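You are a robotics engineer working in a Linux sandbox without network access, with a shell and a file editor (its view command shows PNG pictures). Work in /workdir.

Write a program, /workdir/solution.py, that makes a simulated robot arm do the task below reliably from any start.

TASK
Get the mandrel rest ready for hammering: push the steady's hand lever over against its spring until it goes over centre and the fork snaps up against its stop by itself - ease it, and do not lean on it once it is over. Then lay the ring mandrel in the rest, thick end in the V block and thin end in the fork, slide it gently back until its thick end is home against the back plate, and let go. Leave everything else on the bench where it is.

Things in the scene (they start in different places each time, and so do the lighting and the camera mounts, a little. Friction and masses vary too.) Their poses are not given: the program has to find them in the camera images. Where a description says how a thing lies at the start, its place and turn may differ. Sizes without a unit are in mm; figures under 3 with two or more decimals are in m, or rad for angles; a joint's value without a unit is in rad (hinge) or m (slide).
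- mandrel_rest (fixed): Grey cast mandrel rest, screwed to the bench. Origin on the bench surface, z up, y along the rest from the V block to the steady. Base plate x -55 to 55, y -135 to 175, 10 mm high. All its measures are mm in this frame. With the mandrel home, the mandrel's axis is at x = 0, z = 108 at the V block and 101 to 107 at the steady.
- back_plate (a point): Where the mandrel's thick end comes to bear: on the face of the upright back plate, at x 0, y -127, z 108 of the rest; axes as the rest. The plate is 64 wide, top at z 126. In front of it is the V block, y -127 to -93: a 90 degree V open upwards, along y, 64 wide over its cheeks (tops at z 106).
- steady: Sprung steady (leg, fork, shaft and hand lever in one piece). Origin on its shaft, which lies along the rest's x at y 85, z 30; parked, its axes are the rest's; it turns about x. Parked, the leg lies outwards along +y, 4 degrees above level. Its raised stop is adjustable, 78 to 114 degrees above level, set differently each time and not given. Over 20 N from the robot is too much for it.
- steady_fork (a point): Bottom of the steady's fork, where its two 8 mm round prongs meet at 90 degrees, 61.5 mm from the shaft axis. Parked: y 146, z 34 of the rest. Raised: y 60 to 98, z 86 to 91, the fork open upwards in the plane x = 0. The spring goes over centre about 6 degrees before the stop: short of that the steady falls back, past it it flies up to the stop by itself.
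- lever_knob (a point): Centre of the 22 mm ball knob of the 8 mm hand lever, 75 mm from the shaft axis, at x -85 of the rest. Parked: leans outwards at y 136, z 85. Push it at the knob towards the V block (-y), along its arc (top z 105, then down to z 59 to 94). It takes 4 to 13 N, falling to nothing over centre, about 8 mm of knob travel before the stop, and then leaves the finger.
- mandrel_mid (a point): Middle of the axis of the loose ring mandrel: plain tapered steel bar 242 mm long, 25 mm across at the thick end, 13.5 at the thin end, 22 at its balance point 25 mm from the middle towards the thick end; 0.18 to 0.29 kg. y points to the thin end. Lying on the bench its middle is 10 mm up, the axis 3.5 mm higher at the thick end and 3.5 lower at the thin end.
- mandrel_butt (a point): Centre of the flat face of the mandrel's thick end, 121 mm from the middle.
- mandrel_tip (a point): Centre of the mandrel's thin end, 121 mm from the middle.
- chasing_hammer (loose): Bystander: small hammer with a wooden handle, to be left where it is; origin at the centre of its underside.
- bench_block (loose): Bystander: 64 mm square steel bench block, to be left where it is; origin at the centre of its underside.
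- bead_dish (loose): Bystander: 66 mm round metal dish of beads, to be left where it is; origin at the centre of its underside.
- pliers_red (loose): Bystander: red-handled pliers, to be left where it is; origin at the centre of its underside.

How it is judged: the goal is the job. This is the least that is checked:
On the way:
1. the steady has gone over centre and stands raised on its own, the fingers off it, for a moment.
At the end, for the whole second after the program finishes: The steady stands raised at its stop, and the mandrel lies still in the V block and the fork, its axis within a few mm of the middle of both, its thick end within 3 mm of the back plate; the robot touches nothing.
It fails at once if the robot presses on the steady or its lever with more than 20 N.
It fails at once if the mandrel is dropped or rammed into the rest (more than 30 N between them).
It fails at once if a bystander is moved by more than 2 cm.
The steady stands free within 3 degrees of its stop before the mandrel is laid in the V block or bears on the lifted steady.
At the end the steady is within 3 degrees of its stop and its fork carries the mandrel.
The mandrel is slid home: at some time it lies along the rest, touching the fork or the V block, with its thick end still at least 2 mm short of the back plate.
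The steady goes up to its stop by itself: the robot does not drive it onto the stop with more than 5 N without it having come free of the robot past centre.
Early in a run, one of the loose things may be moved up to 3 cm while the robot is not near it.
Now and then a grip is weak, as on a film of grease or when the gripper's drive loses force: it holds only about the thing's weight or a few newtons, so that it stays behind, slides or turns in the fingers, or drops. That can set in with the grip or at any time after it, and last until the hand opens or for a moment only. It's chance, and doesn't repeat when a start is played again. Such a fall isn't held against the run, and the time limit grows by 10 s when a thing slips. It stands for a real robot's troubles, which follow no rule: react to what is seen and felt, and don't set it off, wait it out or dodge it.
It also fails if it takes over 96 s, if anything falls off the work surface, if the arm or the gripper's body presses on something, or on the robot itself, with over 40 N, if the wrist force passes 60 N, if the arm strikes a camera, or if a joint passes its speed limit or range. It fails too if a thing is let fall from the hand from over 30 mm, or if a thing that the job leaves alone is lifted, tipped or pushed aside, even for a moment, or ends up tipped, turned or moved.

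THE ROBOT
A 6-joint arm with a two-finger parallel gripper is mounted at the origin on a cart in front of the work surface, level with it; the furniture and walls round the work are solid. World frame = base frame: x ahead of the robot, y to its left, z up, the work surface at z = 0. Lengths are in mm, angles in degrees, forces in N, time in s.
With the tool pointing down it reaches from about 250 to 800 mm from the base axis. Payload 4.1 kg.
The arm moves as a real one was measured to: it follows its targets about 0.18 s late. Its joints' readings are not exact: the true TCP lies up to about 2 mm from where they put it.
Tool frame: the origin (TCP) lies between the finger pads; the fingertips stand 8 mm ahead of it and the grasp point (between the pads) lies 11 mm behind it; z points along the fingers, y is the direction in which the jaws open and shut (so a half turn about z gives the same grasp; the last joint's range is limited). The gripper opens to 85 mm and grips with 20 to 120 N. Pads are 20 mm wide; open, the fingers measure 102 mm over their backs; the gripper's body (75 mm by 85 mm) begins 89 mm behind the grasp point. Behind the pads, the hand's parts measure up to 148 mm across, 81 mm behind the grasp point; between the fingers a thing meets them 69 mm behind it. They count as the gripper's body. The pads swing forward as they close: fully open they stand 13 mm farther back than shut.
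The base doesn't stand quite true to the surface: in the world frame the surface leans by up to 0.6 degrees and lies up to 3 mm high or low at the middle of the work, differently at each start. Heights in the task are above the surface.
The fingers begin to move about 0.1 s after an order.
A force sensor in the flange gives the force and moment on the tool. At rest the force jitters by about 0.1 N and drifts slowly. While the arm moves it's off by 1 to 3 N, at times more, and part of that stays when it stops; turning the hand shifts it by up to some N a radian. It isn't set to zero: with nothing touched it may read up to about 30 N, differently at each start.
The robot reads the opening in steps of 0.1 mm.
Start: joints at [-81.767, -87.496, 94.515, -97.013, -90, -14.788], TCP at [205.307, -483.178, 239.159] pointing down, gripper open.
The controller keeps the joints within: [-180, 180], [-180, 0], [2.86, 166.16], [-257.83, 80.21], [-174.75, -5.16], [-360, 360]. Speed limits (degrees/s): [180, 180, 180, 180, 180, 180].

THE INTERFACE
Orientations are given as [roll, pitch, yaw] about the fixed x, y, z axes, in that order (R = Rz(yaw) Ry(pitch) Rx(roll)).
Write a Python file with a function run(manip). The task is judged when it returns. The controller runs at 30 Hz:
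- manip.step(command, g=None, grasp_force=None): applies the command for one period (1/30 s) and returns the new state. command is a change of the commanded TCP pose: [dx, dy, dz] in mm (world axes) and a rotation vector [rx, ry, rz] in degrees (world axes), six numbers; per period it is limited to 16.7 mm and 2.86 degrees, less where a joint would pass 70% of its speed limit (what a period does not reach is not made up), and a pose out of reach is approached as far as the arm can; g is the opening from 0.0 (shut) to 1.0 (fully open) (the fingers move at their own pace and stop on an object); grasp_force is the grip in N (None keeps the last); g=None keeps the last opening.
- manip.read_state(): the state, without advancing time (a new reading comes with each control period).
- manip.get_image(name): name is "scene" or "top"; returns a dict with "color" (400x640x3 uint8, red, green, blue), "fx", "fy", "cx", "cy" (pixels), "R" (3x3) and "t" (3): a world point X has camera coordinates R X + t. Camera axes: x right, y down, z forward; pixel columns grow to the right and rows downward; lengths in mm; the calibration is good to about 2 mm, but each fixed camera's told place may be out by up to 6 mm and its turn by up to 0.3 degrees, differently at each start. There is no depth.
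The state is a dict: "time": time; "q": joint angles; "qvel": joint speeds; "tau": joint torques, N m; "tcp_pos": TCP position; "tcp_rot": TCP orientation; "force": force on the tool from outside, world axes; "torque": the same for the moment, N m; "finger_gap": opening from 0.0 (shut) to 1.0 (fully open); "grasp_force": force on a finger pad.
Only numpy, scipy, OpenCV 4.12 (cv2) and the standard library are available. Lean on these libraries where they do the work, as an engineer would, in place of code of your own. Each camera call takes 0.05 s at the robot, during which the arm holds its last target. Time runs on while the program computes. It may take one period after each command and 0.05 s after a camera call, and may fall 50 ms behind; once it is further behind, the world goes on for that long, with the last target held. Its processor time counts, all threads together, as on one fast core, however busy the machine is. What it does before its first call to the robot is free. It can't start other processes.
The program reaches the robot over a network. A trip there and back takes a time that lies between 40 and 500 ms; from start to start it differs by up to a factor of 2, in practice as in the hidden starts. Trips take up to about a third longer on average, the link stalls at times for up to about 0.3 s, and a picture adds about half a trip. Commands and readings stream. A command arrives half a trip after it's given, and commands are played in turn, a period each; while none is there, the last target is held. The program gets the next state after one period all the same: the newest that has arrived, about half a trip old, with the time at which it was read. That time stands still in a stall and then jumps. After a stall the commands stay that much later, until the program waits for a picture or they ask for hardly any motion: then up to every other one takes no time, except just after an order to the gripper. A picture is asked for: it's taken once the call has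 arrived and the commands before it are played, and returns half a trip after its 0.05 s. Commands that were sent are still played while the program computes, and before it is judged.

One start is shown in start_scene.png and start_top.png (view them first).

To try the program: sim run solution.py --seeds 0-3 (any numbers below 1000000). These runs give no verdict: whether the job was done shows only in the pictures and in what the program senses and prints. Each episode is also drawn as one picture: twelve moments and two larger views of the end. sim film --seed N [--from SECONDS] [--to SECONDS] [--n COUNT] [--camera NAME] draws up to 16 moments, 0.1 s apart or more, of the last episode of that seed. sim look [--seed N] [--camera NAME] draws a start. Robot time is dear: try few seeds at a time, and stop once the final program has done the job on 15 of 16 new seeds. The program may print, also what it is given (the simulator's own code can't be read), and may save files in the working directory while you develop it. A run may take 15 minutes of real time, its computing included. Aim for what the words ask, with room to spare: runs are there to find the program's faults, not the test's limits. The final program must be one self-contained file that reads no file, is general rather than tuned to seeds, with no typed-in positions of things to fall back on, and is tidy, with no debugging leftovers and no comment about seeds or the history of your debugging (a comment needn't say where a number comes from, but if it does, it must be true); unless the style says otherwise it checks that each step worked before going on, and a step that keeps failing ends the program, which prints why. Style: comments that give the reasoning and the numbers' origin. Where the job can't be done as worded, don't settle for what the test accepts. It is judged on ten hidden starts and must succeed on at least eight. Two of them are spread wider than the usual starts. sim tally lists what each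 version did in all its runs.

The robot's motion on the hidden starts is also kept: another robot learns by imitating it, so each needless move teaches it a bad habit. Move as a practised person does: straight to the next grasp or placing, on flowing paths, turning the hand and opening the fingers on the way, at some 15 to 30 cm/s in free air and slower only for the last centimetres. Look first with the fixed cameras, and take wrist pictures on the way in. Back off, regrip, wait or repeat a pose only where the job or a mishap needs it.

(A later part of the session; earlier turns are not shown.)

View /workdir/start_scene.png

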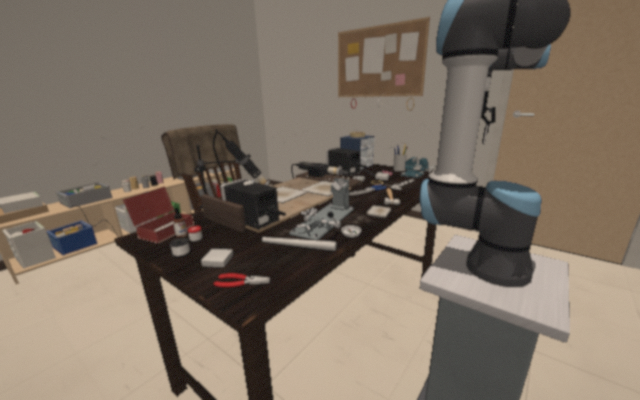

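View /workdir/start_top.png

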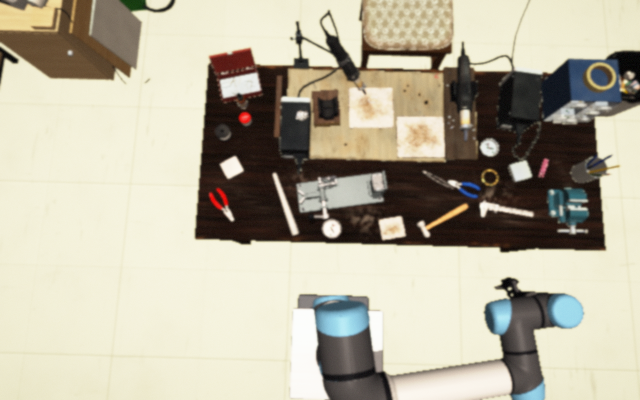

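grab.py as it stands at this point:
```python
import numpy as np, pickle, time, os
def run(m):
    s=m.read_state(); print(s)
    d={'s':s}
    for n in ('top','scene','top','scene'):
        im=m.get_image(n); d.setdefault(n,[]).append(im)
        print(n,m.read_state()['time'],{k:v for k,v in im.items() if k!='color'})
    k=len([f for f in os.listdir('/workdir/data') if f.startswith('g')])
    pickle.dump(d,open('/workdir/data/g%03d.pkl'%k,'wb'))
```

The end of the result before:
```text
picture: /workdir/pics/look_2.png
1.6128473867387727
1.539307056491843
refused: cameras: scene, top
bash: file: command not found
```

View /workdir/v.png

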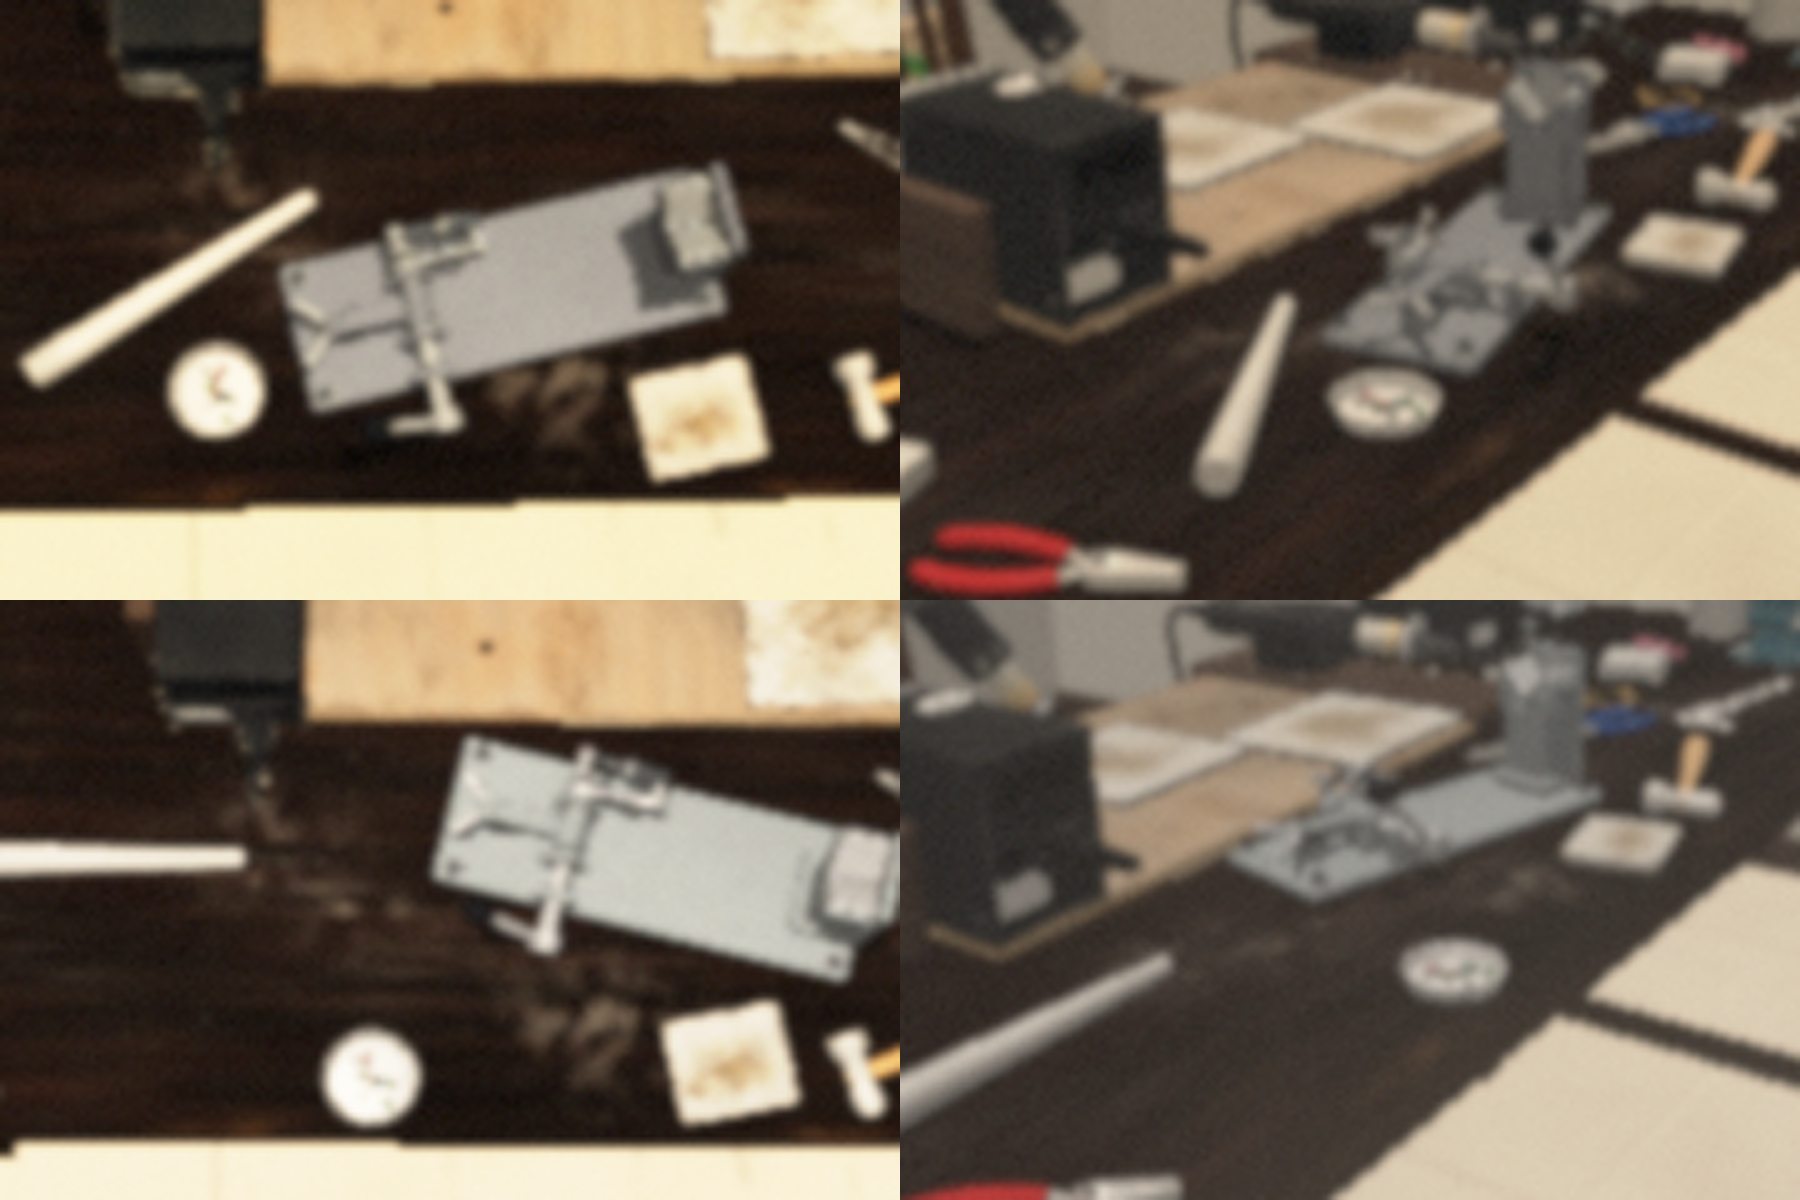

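```bash
cd /workdir; for s in $(seq 2 25); do p=$(sim look --seed $s --camera top | awk '{print $2}'); cp $p data/top_$s.png; done; python3 - <<'E'
import cv2,numpy as np
ims=[cv2.resize(cv2.imread('data/top_%d.png'%s)[120:270,180:480],None,fx=1.6,fy=1.6,interpolation=cv2.INTER_CUBIC) for s in range(2,26)]
cv2.imwrite('v.png',np.vstack([np.hstack(ims[i:i+4]) for i in range(0,24,4)]))
E
```

View /workdir/v.png

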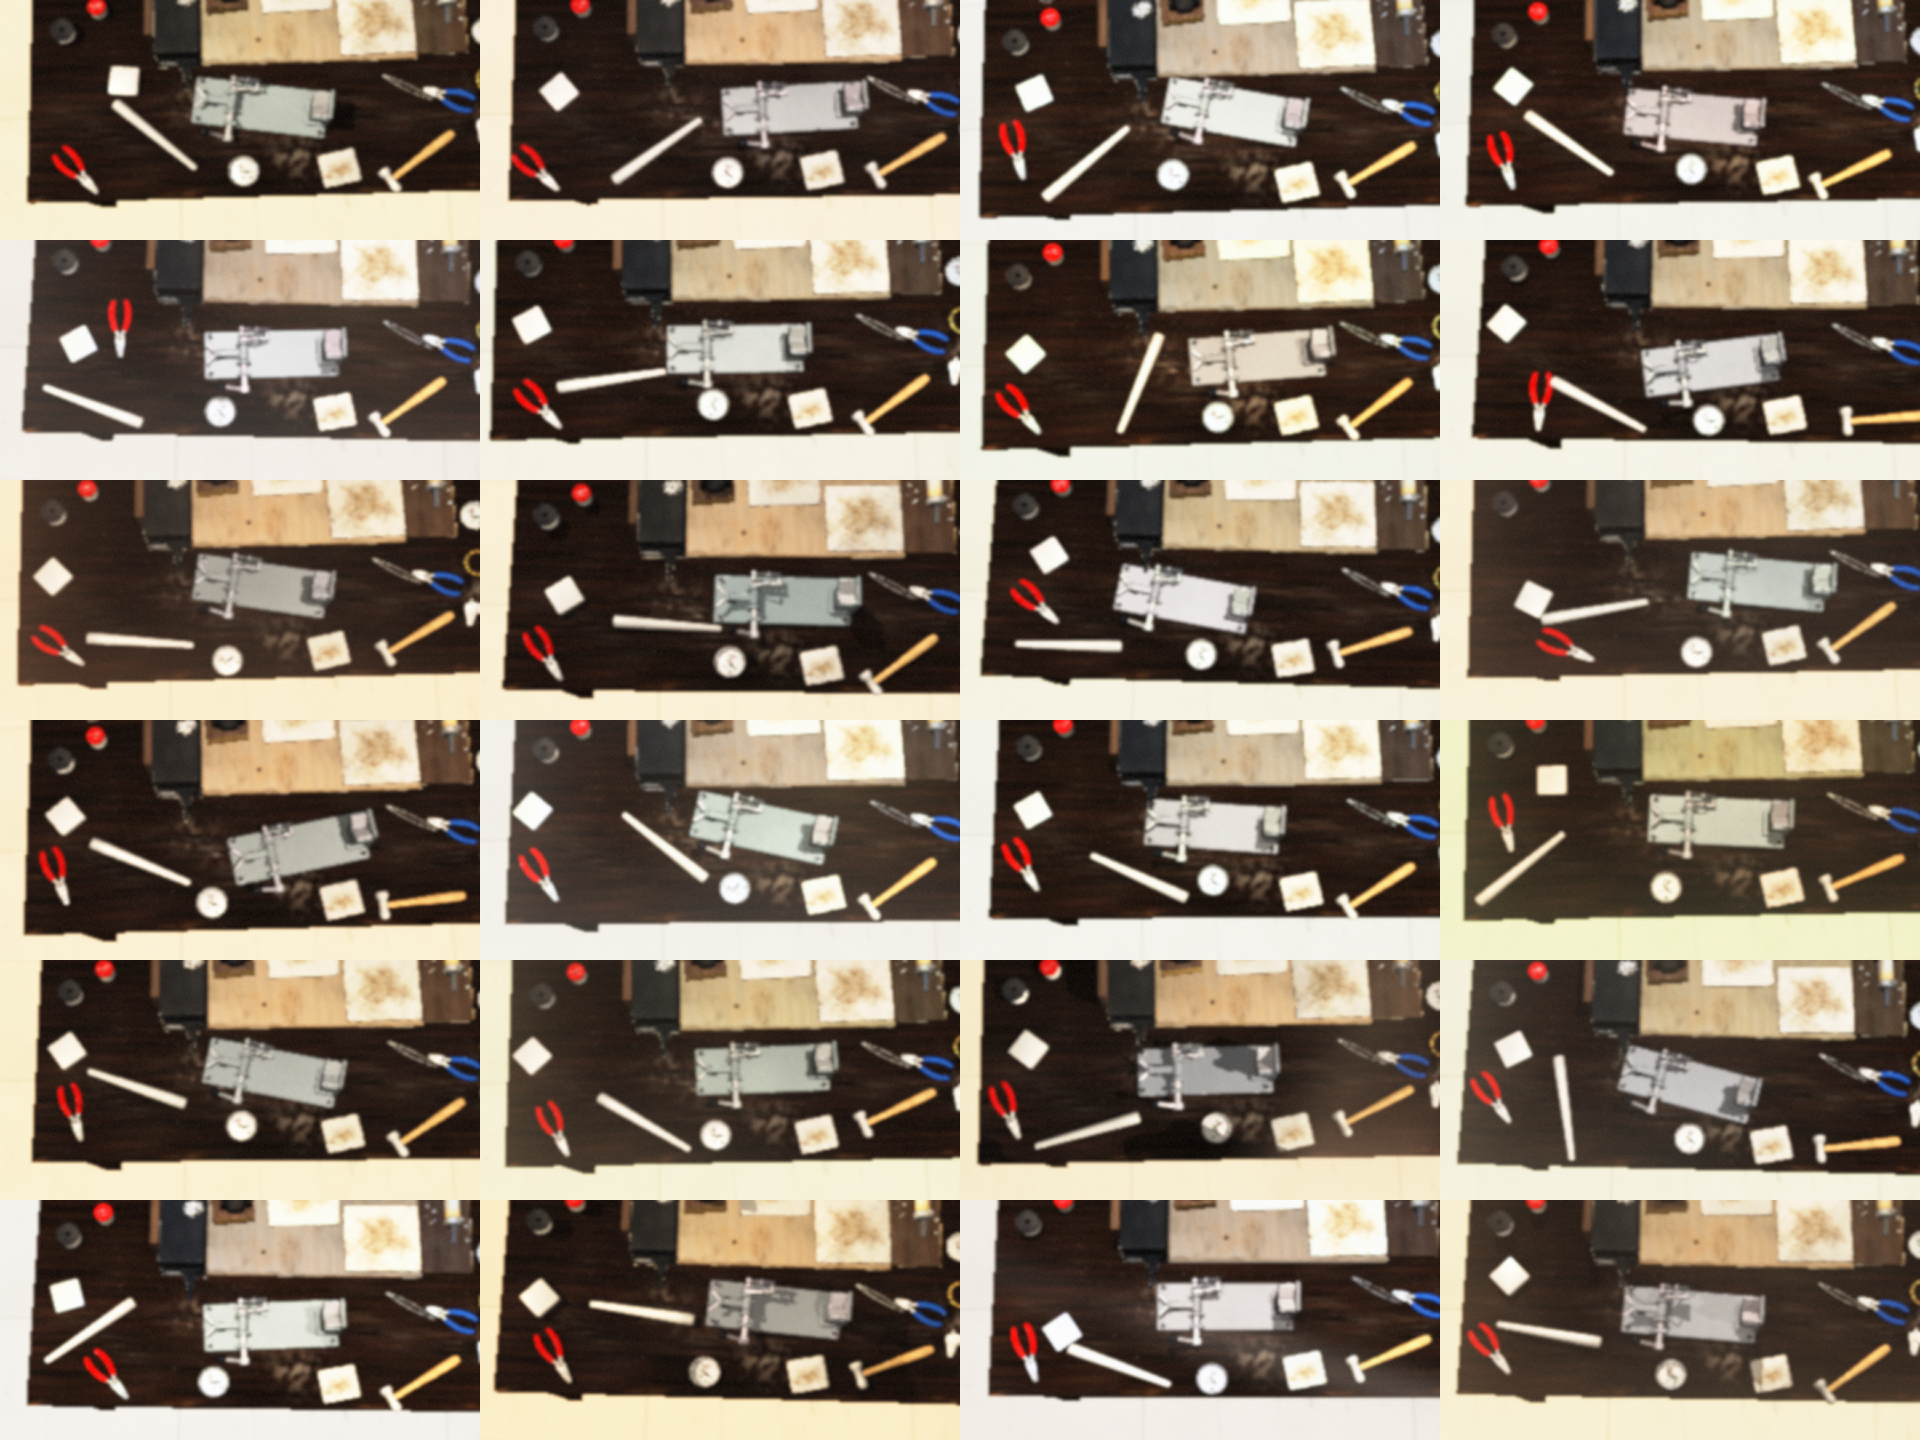

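```bash
cd /workdir; cat > grab.py <<'E'
import numpy as np, pickle, time, os
def run(m):
    d={'s':m.read_state()}
    for n in ('top','scene'):
        d[n]=[m.get_image(n)]
    print(m.read_state()['time'])
    k=len([f for f in os.listdir('/workdir/data') if f.startswith('g')])
    pickle.dump(d,open('/workdir/data/g%03d.pkl'%k,'wb')); print(k)
E
time sim run grab.py --seeds 2-25 | grep -v -e peaks -e printed | paste - - - ; ls pics | head -30
```

```text
seed 2: ran (1.77 s)	    0.4167	    2
seed 3: ran (1.6 s)	    0.2667	    3
seed 4: ran (1.62 s)	    0.2667	    4
seed 5: ran (1.82 s)	    0.475	    5
seed 6: ran (1.72 s)	    0.3833	    7
seed 7: ran (1.59 s)	    0.2667	    6
seed 8: ran (1.63 s)	    0.2917	    9
seed 9: ran (1.6 s)	    0.2583	    8
seed 10: ran (1.58 s)	    0.2583	    10
seed 11: ran (1.63 s)	    0.3	    11
seed 12: ran (1.63 s)	    0.3	    12
seed 13: ran (1.58 s)	    0.25	    13
seed 14: ran (1.61 s)	    0.275	    14
seed 15: ran (1.7 s)	    0.3583	    16
seed 16: ran (1.62 s)	    0.275	    15
seed 17: ran (1.57 s)	    0.25	    17
seed 18: ran (1.58 s)	    0.2583	    18
seed 19: ran (1.8 s)	    0.4583	    19
seed 20: ran (1.64 s)	    0.3083	    20
seed 21: ran (1.57 s)	    0.2417	    21
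seed 22: ran (1.63 s)	    0.3	    22
seed 23: ran (1.65 s)	    0.3167	    23
seed 24: ran (1.66 s)	    0.325	    24
seed 25: ran (1.59 s)	    0.2667	    25
24 run		
look_1.png
look_10.png
look_11.png
look_12.png
look_13.png
look_14.png
look_15.png
look_16.png
look_17.png
look_18.png
look_19.png
look_2.png
look_20.png
look_21.png
look_22.png
look_23.png
look_24.png
look_25.png
look_26.png
look_27.png
look_4.png
look_5.png
look_6.png
look_7.png
look_8.png
look_9.png

real	0m59.268s
user	0m0.040s
sys	0m0.032s
```

```bash
cd /workdir/data; sw(){ mv $1 t; mv $2 $1; mv t $2; }; sw g006.pkl g007.pkl; sw g008.pkl g009.pkl; sw g015.pkl g016.pkl; cd ..
cat > lib.py <<'E'
import pickle,cv2,numpy as np
def load(k): return pickle.load(open('/workdir/data/g%03d.pkl'%k,'rb'))
def proj(im,X):
    c=np.asarray(X,float)@im['R'].T+im['t']
    return np.stack([im['fx']*c[...,0]/c[...,2]+im['cx'],im['fy']*c[...,1]/c[...,2]+im['cy']],-1)
def ortho(im,xr,yr,z,res):
    xs=np.arange(xr[1],xr[0],-res); ys=np.arange(yr[1],yr[0],-res)
    X,Y=np.meshgrid(xs,ys,indexing='ij')
    p=proj(im,np.stack([X,Y,np.full_like(X,z)],-1)).astype(np.float32)
    return cv2.remap(im['color'],p[...,0],p[...,1],cv2.INTER_CUBIC)
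E
python3 - <<'E'
from lib import *
np.set_printoptions(precision=1,suppress=True)
D=[load(k) for k in range(26)]
for n in ('top','scene'):
    C=np.array([-d[n][0]['R'].T@d[n][0]['t'] for d in D]);print(n,C.mean(0),C.std(0))
O=[ortho(d['top'][0],(-200,1150),(-1000,650),0,1.5) for d in D]
cv2.imwrite('v.png',np.mean(O,0).astype(np.uint8)[...,::-1])
# shifts of static patches
def sh(n,xr,yr,z):
    O=[cv2.cvtColor(ortho(d[n][0],xr,yr,z,1),cv2.COLOR_RGB2GRAY).astype(np.float32) for d in D]
    ref=O[2][25:-25,25:-25]; out=[]
    for o in O:
        r=cv2.matchTemplate(o,ref,cv2.TM_CCOEFF_NORMED); out.append(cv2.minMaxLoc(r)[3][::-1])
    out=np.array(out,float); return out-out.mean(0)
a=sh('top',(650,950),(-350,150),20); print(a.T,a.std(0))
b=sh('top',(-100,200),(-180,180),0); print(b.T,b.std(0),(a-b).std(0))
E
```

View /workdir/v.png

```text
top [ 273.4   55.6 1543. ] [14.9 11.  14.2]
scene [-29.  786.  441.7] [10.9 11.  11.3]
[[ 5.1 -4.9 -5.9 -0.9  5.1  3.1 -2.9 -4.9  1.1 -6.9  0.1  9.1 -0.9 -5.9
   1.1  1.1  2.1  6.1 -0.9 -3.9  0.1 -7.9  1.1 -1.9  7.1  5.1]
 [-7.4  2.6 -0.4  6.6  1.6  2.6  3.6 -0.4  3.6 -0.4 -1.4  1.6 -1.4 -0.4
  -6.4 -2.4  6.6 -1.4 -5.4 -7.4  7.6 -4.4  4.6  5.6 -8.4  1.6]] [4.5 4.5]
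[[ 13.9  -0.1 -11.1  -3.1  13.9  -7.1   1.9   4.9  -4.1 -14.1   4.9   0.9
  -10.1  10.9  -6.1  -4.1  -3.1  11.9 -23.1 -15.1  10.9  10.9  13.9  -9.1
    6.9   4.9]
 [ -7.3   5.7  -1.3   8.7   0.7  -3.3   0.7   5.7   7.7  -0.3  -4.3   5.7
   -4.3  -4.3  -6.3  -8.3   5.7  -0.3  -7.3 -11.3  10.7  -4.3   6.7   6.7
  -10.3   7.7]] [10.   6.4] [9.6 3.2]
```

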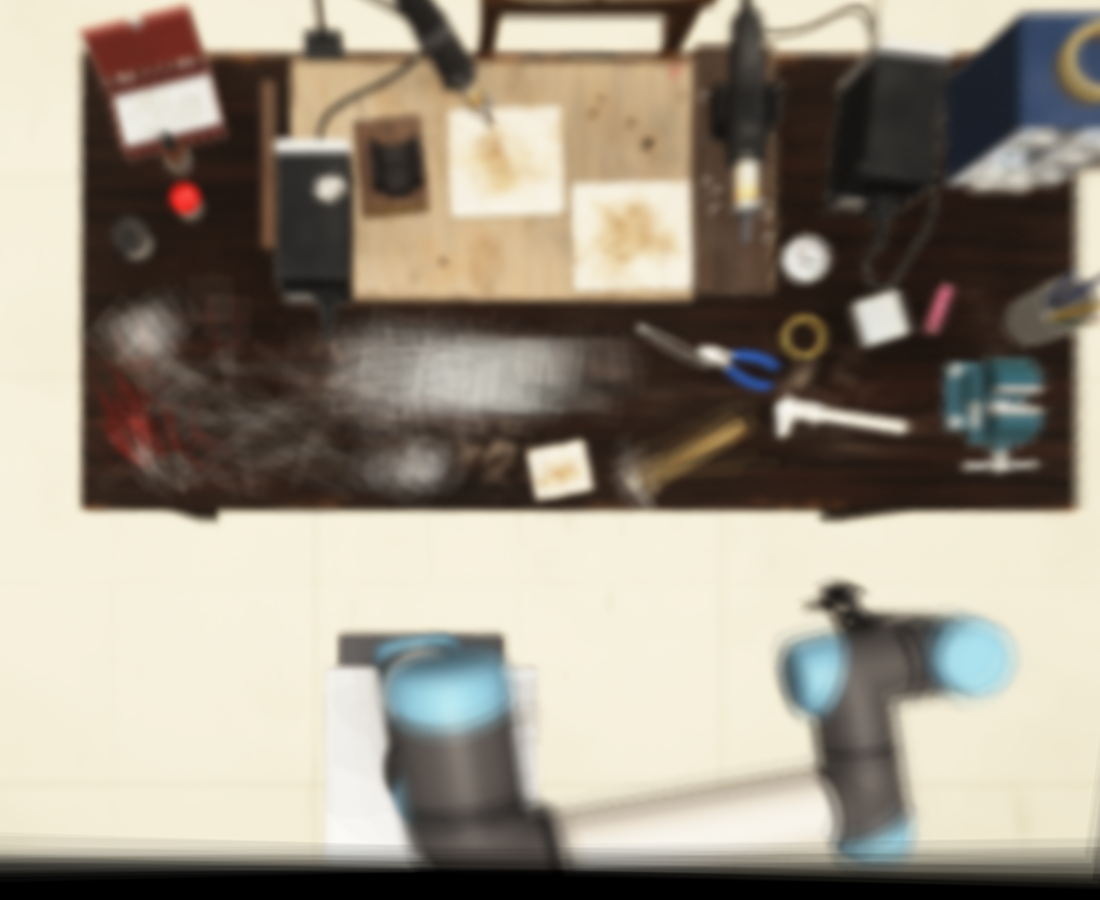

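```bash
cd /workdir; python3 - <<'E'
from lib import *
rows=[]
for k in (0,3,17,20):
    d=load(k)
    a=d['top'][0]['color'][265:365,470:610]; b=d['scene'][0]['color'][0:100,440:580]; c=d['top'][0]['color'][280:380,270:410]
    rows.append(np.hstack([cv2.resize(x,None,fx=4,fy=4,interpolation=cv2.INTER_NEAREST) for x in (a,b,c)]))
cv2.imwrite('v.png',np.vstack(rows)[...,::-1])
d=load(3); print(d['top'][0]['color'][195,215:330,1]); print(d['top'][0]['color'][160:215,360,1])
E
sim film --seed 3 --n 1; sim run grab.py --seeds 26 --film
```

View /workdir/v.png

```text
[ 29  32  30  31  32  32  28  29  28  30  29  31  30  30  30  24  29  33
  30  33  36  33  37  34  34  32  37  35  35  29  29  28  30  31  25  27
  28  25  24  25  21  26  25  22  26  24  23  21  23  22  28  25  26  21
  22  24  26  25  25  22  24  21  25  25  21  24  22  23  26  25  25  26
  30  34  35  39  40  38  38  37  35  38  41  41  41  37  34  39  32  35
  36  35  41  43  51  62  91 134 171 205 227 228 210 158  87  48  34  37
  36  37  43  47  52  52  46]
[ 71  31  23  25  27  24  26  25  26  23  27  40  57  68  79 103 139 159
 163 146 137 165 179 186 194 200 199 199 199 201 197 193 184 171 170 191
 205 208 203 194 186 159 126  83  64  65  77  99 122 138 144 128  85  42
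  35]
picture: /workdir/pics/part_0_3.png
seed 26: ran (1.57 s)
  peaks (forces smoothed over 0.04 s; joint_speed as a share of its limit): {'wrist_N': 0.02, 'joint_speed': 0.0}
  printed:
    0.25
    26
1 run
```

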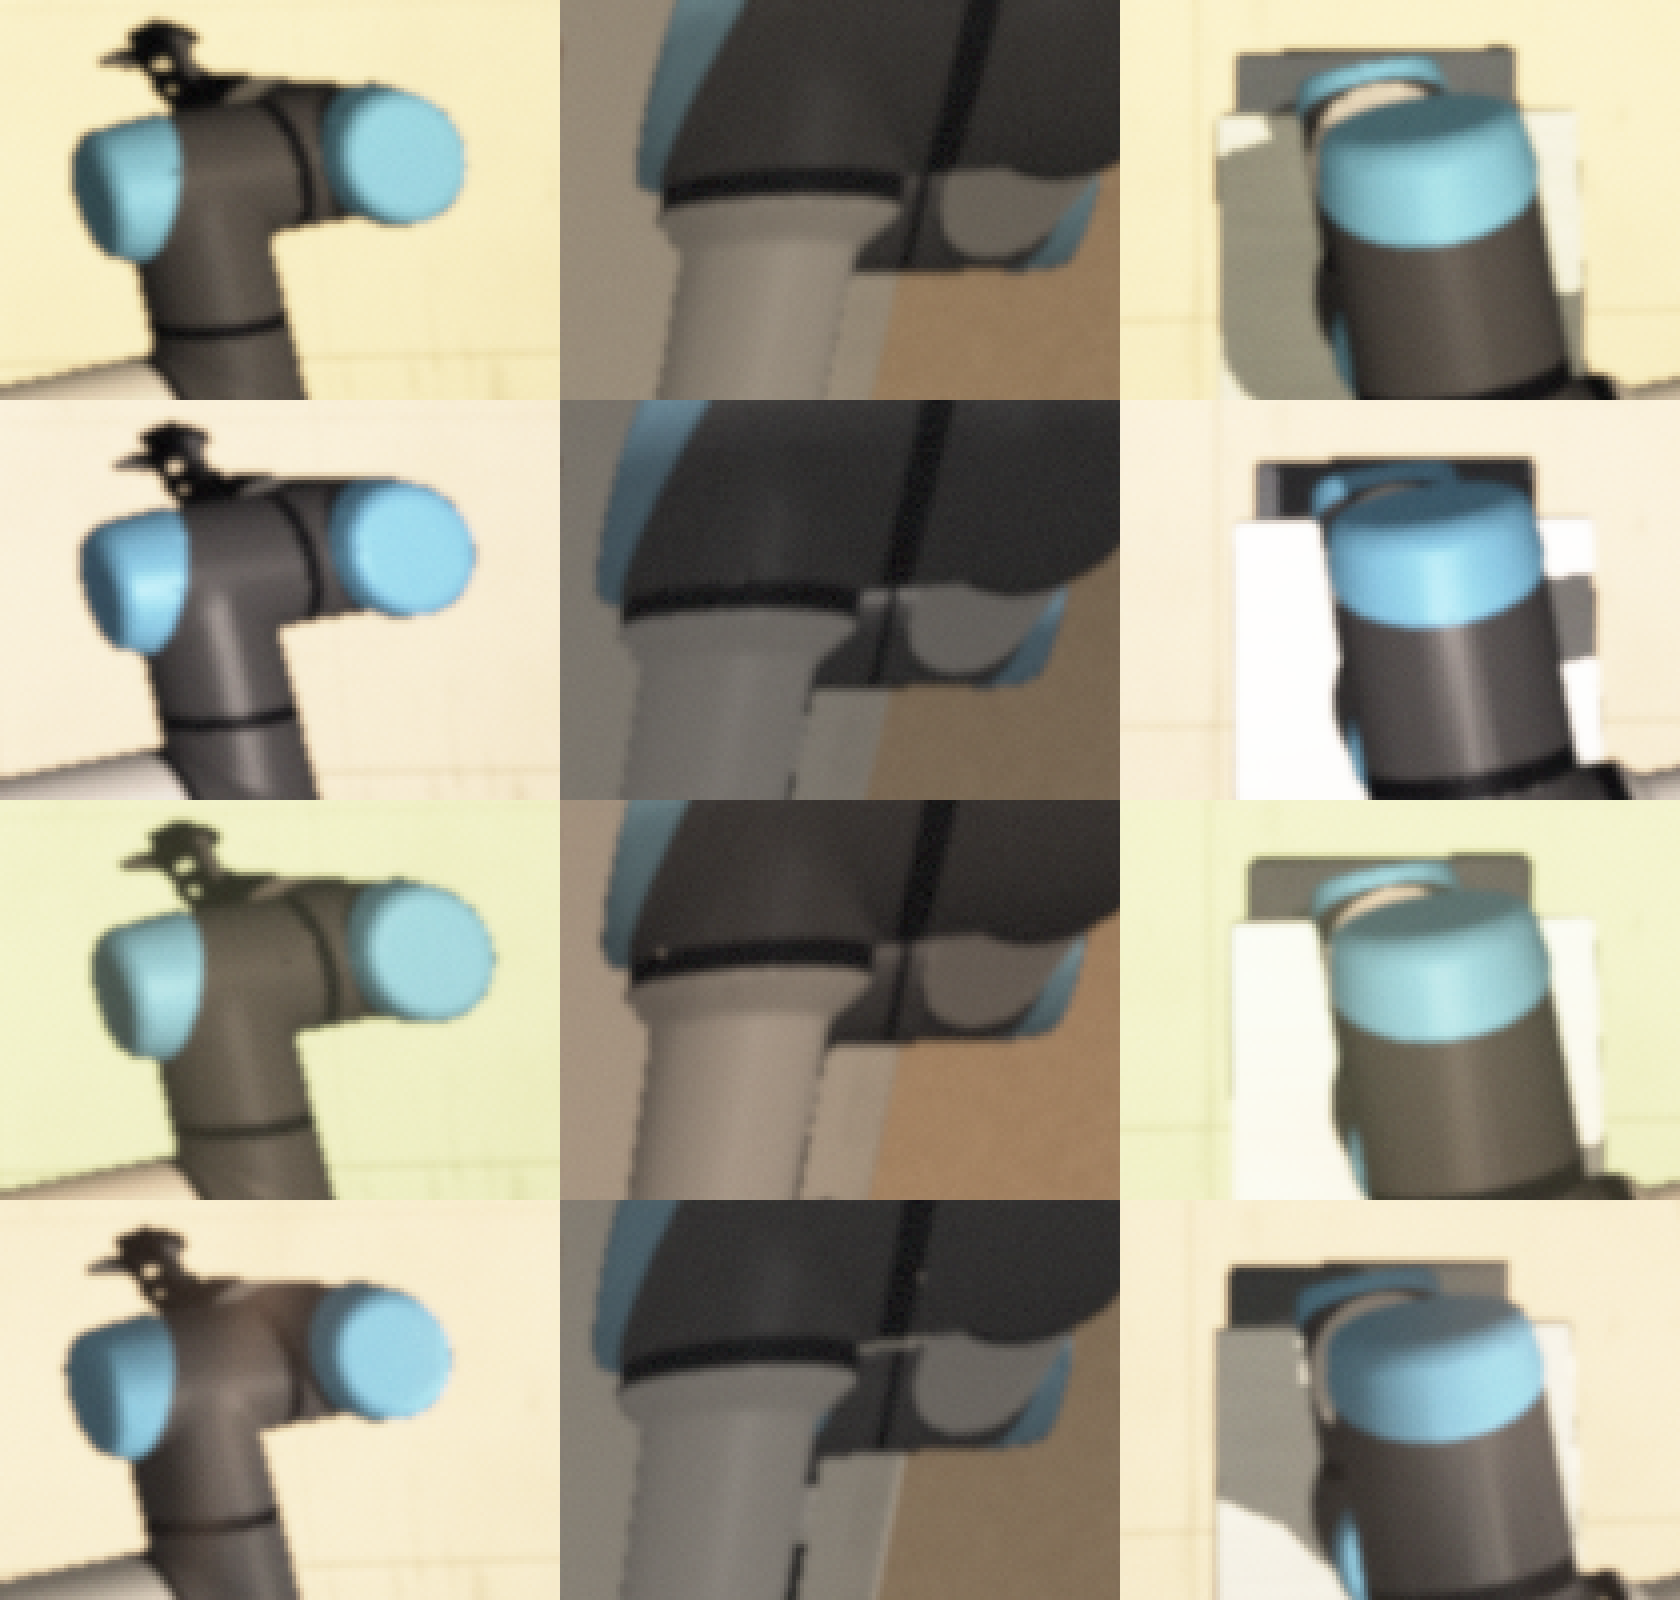

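```bash
cd /workdir; cat > p_head.py <<'E'
"""Raise the sprung steady of the mandrel rest, then lay the ring mandrel in the rest and slide it home.

Lengths are mm, forces N, times s; angles are radians unless written with DEG.
"""
import cv2
import numpy as np
from scipy.optimize import least_squares
from scipy.spatial.transform import Rotation

DEG = np.pi / 180
UP = np.array([0.0, 0.0, 1.0])


class Failure(Exception):
    """A step that cannot be completed; the message says why."""


def rot_x(a):
    return Rotation.from_rotvec([a, 0, 0]).as_matrix()


def rot_z(a):
    return Rotation.from_rotvec([0, 0, a]).as_matrix()


def wrap(a):
    return (a + np.pi) % (2 * np.pi) - np.pi


def place(pose, points):
    """World coordinates of points given in the frame of a thing at (x, y, yaw) on the bench."""
    return np.asarray(points, float) @ rot_z(pose[2]).T + [pose[0], pose[1], 0.0]

E
cat > p_vis.py <<'E'

class Camera:
    """A pinhole camera; `fix` is a correction (shift, rotation vector) to the pose it was told to have."""

    def __init__(self, shot):
        self.focal = np.array([shot["fx"], shot["fy"]])
        self.centre = np.array([shot["cx"], shot["cy"]])
        self.told_R = np.array(shot["R"])
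        self.told_eye = -self.told_R.T @ np.array(shot["t"])
        self.correct(np.zeros(6))

    def correct(self, fix):
        self.fix = np.array(fix, float)
        self.eye = self.told_eye + self.fix[:3]
        self.R = Rotation.from_rotvec(self.fix[3:]).as_matrix() @ self.told_R

    def project(self, points):
        c = (np.asarray(points, float) - self.eye) @ self.R.T
        return self.focal * c[..., :2] / c[..., 2:] + self.centre


def sample(image, pixels):
    """Bilinear samples of an image at a 2-D array of pixel positions."""
    p = pixels.astype(np.float32)
    return cv2.remap(image, p[..., 0], p[..., 1], cv2.INTER_LINEAR, borderMode=cv2.BORDER_REPLICATE)


def grey(colour):
    return colour.astype(np.float32).mean(axis=2)


def find_edges(image, pixels, normals, reach, contrast):
    """Along each normal, where the image falls most steeply: (offset in pixels, whether there is an edge)."""
    step = 0.25
    offsets = np.arange(-reach - 1, reach + 1 + step / 2, step)
    profile = sample(image, pixels[:, None] + offsets[None, :, None] * normals[:, None])
    profile = cv2.GaussianBlur(profile, (9, 1), 2.0)
    fall = profile[:, :-8] - profile[:, 8:]  # over 2 pixels, the width of the lens blur
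    peak = fall.argmax(axis=1)
    inner = np.clip(peak, 1, fall.shape[1] - 2)
    a, b, c = (fall[np.arange(len(fall)), inner + k] for k in (-1, 0, 1))
    shift = np.clip((a - c) / (2 * np.minimum(a - 2 * b + c, -1e-6)), -1, 1)
    return offsets[4 + inner] + step * shift, (peak == inner) & (b > contrast)


def fit_outline(camera, image, outline, pose, reaches=(4, 2.5, 2), contrast=10):
    """Fit a bright thing's pose to its edges. Returns the pose and which outline points were found.

    outline(pose, eye) gives world points on the silhouette and their outward directions. A common
    swelling of the outline is fitted too, because blur makes thin bright things look wider.
    """
    x = np.append(pose, 0.0)
    for reach in reaches:
        points, outward = outline(x[:-1], camera.eye)
        pixels = camera.project(points)
        normals = camera.project(points + outward) - pixels
        normals /= np.linalg.norm(normals, axis=1, keepdims=True)
        offset, found = find_edges(image, pixels, normals, reach, contrast)
        edges = pixels + offset[:, None] * normals
        start = x.copy()

        def misfit(v):
            miss = ((edges - camera.project(outline(v[:-1], camera.eye)[0])) * normals).sum(axis=1) - v[-1]
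            return np.concatenate([miss * found, 0.01 * (v - start), [0.5 * v[-1]]])

        x = least_squares(misfit, x, loss="cauchy", f_scale=0.35, x_scale="jac", max_nfev=12).x
    return x[:-1], found & (np.abs(misfit(x)[:len(found)]) < 0.6)


def rest_outline(pose, eye):
    """The base plate's edges, but for where the lever, the spring and the V block stick out over them."""
    local_eye = (eye - place(pose, [0, 0, 0])) @ rot_z(pose[2])
    along = np.r_[-80:30:6, 112:170:6]
    across = np.r_[-48:49:6]
    sides = [([[s * 55, y] for y in along], [s, 0]) for s in (-1, 1)]
    sides += [([[x, 175] for x in across], [0, 1]), ([[x, -135] for x in (-51, -47, -43)], [0, -1])]
    points, outward = [], []
    for xy, n in sides:
        # A side that faces the camera is seen at a glancing angle and half lit, so its edge shows halfway down.
        z = 5 if np.dot(local_eye[:2] - xy[0], n) > 0 else 10
        points += [p + [z] for p in xy]
        outward += [n + [0]] * len(xy)
    return place(pose, points), np.array(outward, float) @ rot_z(pose[2]).T


def mandrel_radius(y):
    """Radius at y from the middle towards the thin end: 25 mm across at one end, 13.5 at the other."""
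    return 12.5 - 5.75 * (y + 121) / 242


def bar_outline(middle, axis, eye):
    """Silhouette of the mandrel: 2 x 24 points on its flanks, then 3 on each end."""
    side = np.cross(axis, eye - middle)
    side /= np.linalg.norm(side)
    y = np.linspace(-113, 113, 24)[:, None]
    w = np.array([[-0.3], [0], [0.3]])
    points = [middle + y * axis + s * mandrel_radius(y) * side for s in (-1, 1)]
    outward = [np.tile(s * side, (24, 1)) for s in (-1, 1)]
    for s in (-1, 1):
        points.append(middle + s * 121 * axis + w * mandrel_radius(s * 121) * side)
        outward.append(np.tile(s * axis, (3, 1)))
    return np.vstack(points), np.vstack(outward)


def lying_outline(pose, eye):
    """The mandrel on the bench: middle 10 mm up, axis falling 3.5 mm towards the thin end."""
    return bar_outline(place(pose, [0, 0, 10]), rot_z(pose[2]) @ [0, 1, -3.5 / 121], eye)


def search_bench(camera, image, length, width, margin, count):
    """The `count` best places (x, y, yaw) within reach for a bright rectangle with dark bench round it."""
    cell = 4.0
    xs, ys = np.arange(250, 850, cell), np.arange(-700, 700, cell)
    grid = np.stack(np.broadcast_arrays(xs[None, :], ys[:, None], 10.0), axis=-1)
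    plan = sample(image, camera.project(grid))
    # The bench is the darkest large area; steel is at least twice as bright, even in a shadow.
    bright = np.clip(plan / np.percentile(plan, 20) - 1.3, 0, 1).astype(np.float32)
    size = int(np.hypot(*plan.shape))
    n_l, n_w, n_m = (int(v / cell) | 1 for v in (length, width, margin))
    hits = []
    for yaw in np.arange(0, 180, 4) * DEG:
        turn = rot_z(yaw)[:2, :2]
        to_plan = np.c_[turn, np.array(plan.shape[::-1]) / 2 - turn @ [size / 2, size / 2]]
        view = cv2.warpAffine(bright, to_plan, (size, size), flags=cv2.INTER_LINEAR | cv2.WARP_INVERSE_MAP)
        flank, end = cv2.blur(view, (n_m, n_l)), cv2.blur(view, (n_w, n_m))
        du, dv = (n_w + n_m) // 2 + 2, (n_l + n_m) // 2 + 2
        score = (cv2.blur(view, (n_w, n_l)) - 0.5 * (np.roll(flank, du, 1) + np.roll(flank, -du, 1))
                 - 0.1 * (np.roll(end, dv, 0) + np.roll(end, -dv, 0)))
        for _ in range(count):
            _, best, _, (u, v) = cv2.minMaxLoc(score)
            hits.append((best, *(to_plan @ [u, v, 1] * cell + [xs[0], ys[0]]), yaw))
            cv2.circle(score, (u, v), 20, -1.0, -1)
    poses = []
    for _, *pose in sorted(hits, reverse=True):
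        if all(np.hypot(pose[0] - p[0], pose[1] - p[1]) > 60 for p in poses):
            poses.append(np.array(pose))
    return poses[:count]


def find_rest(camera, colour):
    """Pose (x, y, yaw) of the rest, or None."""
    image = grey(colour)
    fits = []
    for x, y, yaw in search_bench(camera, image, 300, 100, 12, 1):
        for turn in (yaw, yaw + np.pi):
            origin = place((x, y, turn), [0, -20, 0])  # the plate's middle is at y 20
            pose, found = fit_outline(camera, image, rest_outline, [origin[0], origin[1], wrap(turn)], (6, 3, 2))
            # Which end is which: the shaft sticks out beyond the plate to the lever, on one side only.
            shaft = place(pose, [[[u, 85, 30] for u in range(-85, -68, 4)]])
            if found.mean() > 0.5:
                fits.append((sample(image, camera.project(shaft)).min(), pose))
    return max(fits, key=lambda f: f[0])[1] if fits else None


def find_mandrel(camera, colour):
    """Pose (x, y, yaw) of the mandrel lying on the bench, or None."""
    image = grey(colour)
    best, best_share = None, 0.6
    for x, y, yaw in search_bench(camera, image, 236, 12, 8, 3):
        for turn in (yaw, yaw + np.pi):  # the taper fits one way round only
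            pose, found = fit_outline(camera, image, lying_outline, [x, y, wrap(turn)], (5, 3, 2))
            if found.mean() > best_share and found[48:].sum() >= 2:
                best, best_share = pose, found.mean()
        if best_share > 0.85:
            break
    return best

E
cat > tv.py <<'E'
from lib import *
import time
exec(open('p_head.py').read()+open('p_vis.py').read())
np.set_printoptions(precision=1,suppress=True)
T=[]
for k in range(27):
    im=load(k)['top'][0]; cam=Camera(im); t=time.process_time()
    r=find_rest(cam,im['color']); t1=time.process_time(); m=find_mandrel(cam,im['color']); t2=time.process_time()
    g=grey(im['color'])
    fr=fit_outline(cam,g,rest_outline,r,(2,))[1]; fm=fit_outline(cam,g,lying_outline,m,(2,))[1]; fm2=fit_outline(cam,g,lying_outline,m+[0,0,np.pi],(3,2))[1]
    print(k,r*[1,1,1/DEG],m*[1,1,1/DEG],'%.2f %.2f | %.2f %.2f rev %.2f'%(t1-t,t2-t1,fr.mean(),fm.mean(),fm2.mean()),fm[48:]*1)
    v=cv2.resize(im['color'][140:260,190:430],None,fx=2,fy=2,interpolation=cv2.INTER_CUBIC)
    for o,p,f in((rest_outline,r,fr),(lying_outline,m,fm)):
        for q,ok in zip(cam.project(o(p,cam.eye)[0]),f): 
            q=((q-[190,140]+.5)*2-.5).round().astype(int); cv2.circle(v,tuple(map(int,q)),1,(0,200,0) if ok else (255,0,0),-1)
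    T.append(v)
T.append(T[0]*0)
cv2.imwrite('v.png',np.vstack([np.hstack(T[i:i+4]) for i in range(0,28,4)])[...,::-1])
E
python3 tv.py
```

View /workdir/v.png

```text
0 [541.2 -61.6  12.8] [ 545.   198.  -148.1] 0.28 0.47 | 0.97 1.00 rev 0.61 [1 1 1 1 1 1]
1 [ 593.8 -157.1  -14.2] [ 597.2  285.5 -179.5] 0.30 0.27 | 1.00 0.94 rev 0.74 [0 0 0 1 1 1]
2 [594.9 -30.5  -8.6] [536.8 233.8 139.4] 0.27 0.31 | 0.96 0.94 rev 0.74 [0 0 0 1 1 1]
3 [ 591.2 -164.9    2.4] [ 496.7  180.  -144.8] 0.26 0.46 | 0.81 1.00 rev 0.65 [1 1 1 1 1 1]
Traceback (most recent call last):
  File "/workdir/tv.py", line 10, in <module>
    fr=fit_outline(cam,g,rest_outline,r,(2,))[1]; fm=fit_outline(cam,g,lying_outline,m,(2,))[1]; fm2=fit_outline(cam,g,lying_outline,m+[0,0,np.pi],(3,2))[1]
       ~~~~~~~~~~~^^^^^^^^^^^^^^^^^^^^^^^^^^^
  File "<string>", line 87, in fit_outline
  File "<string>", line 105, in rest_outline
  File "<string>", line 32, in place
IndexError: index 2 is out of bounds for axis 0 with size 1
```

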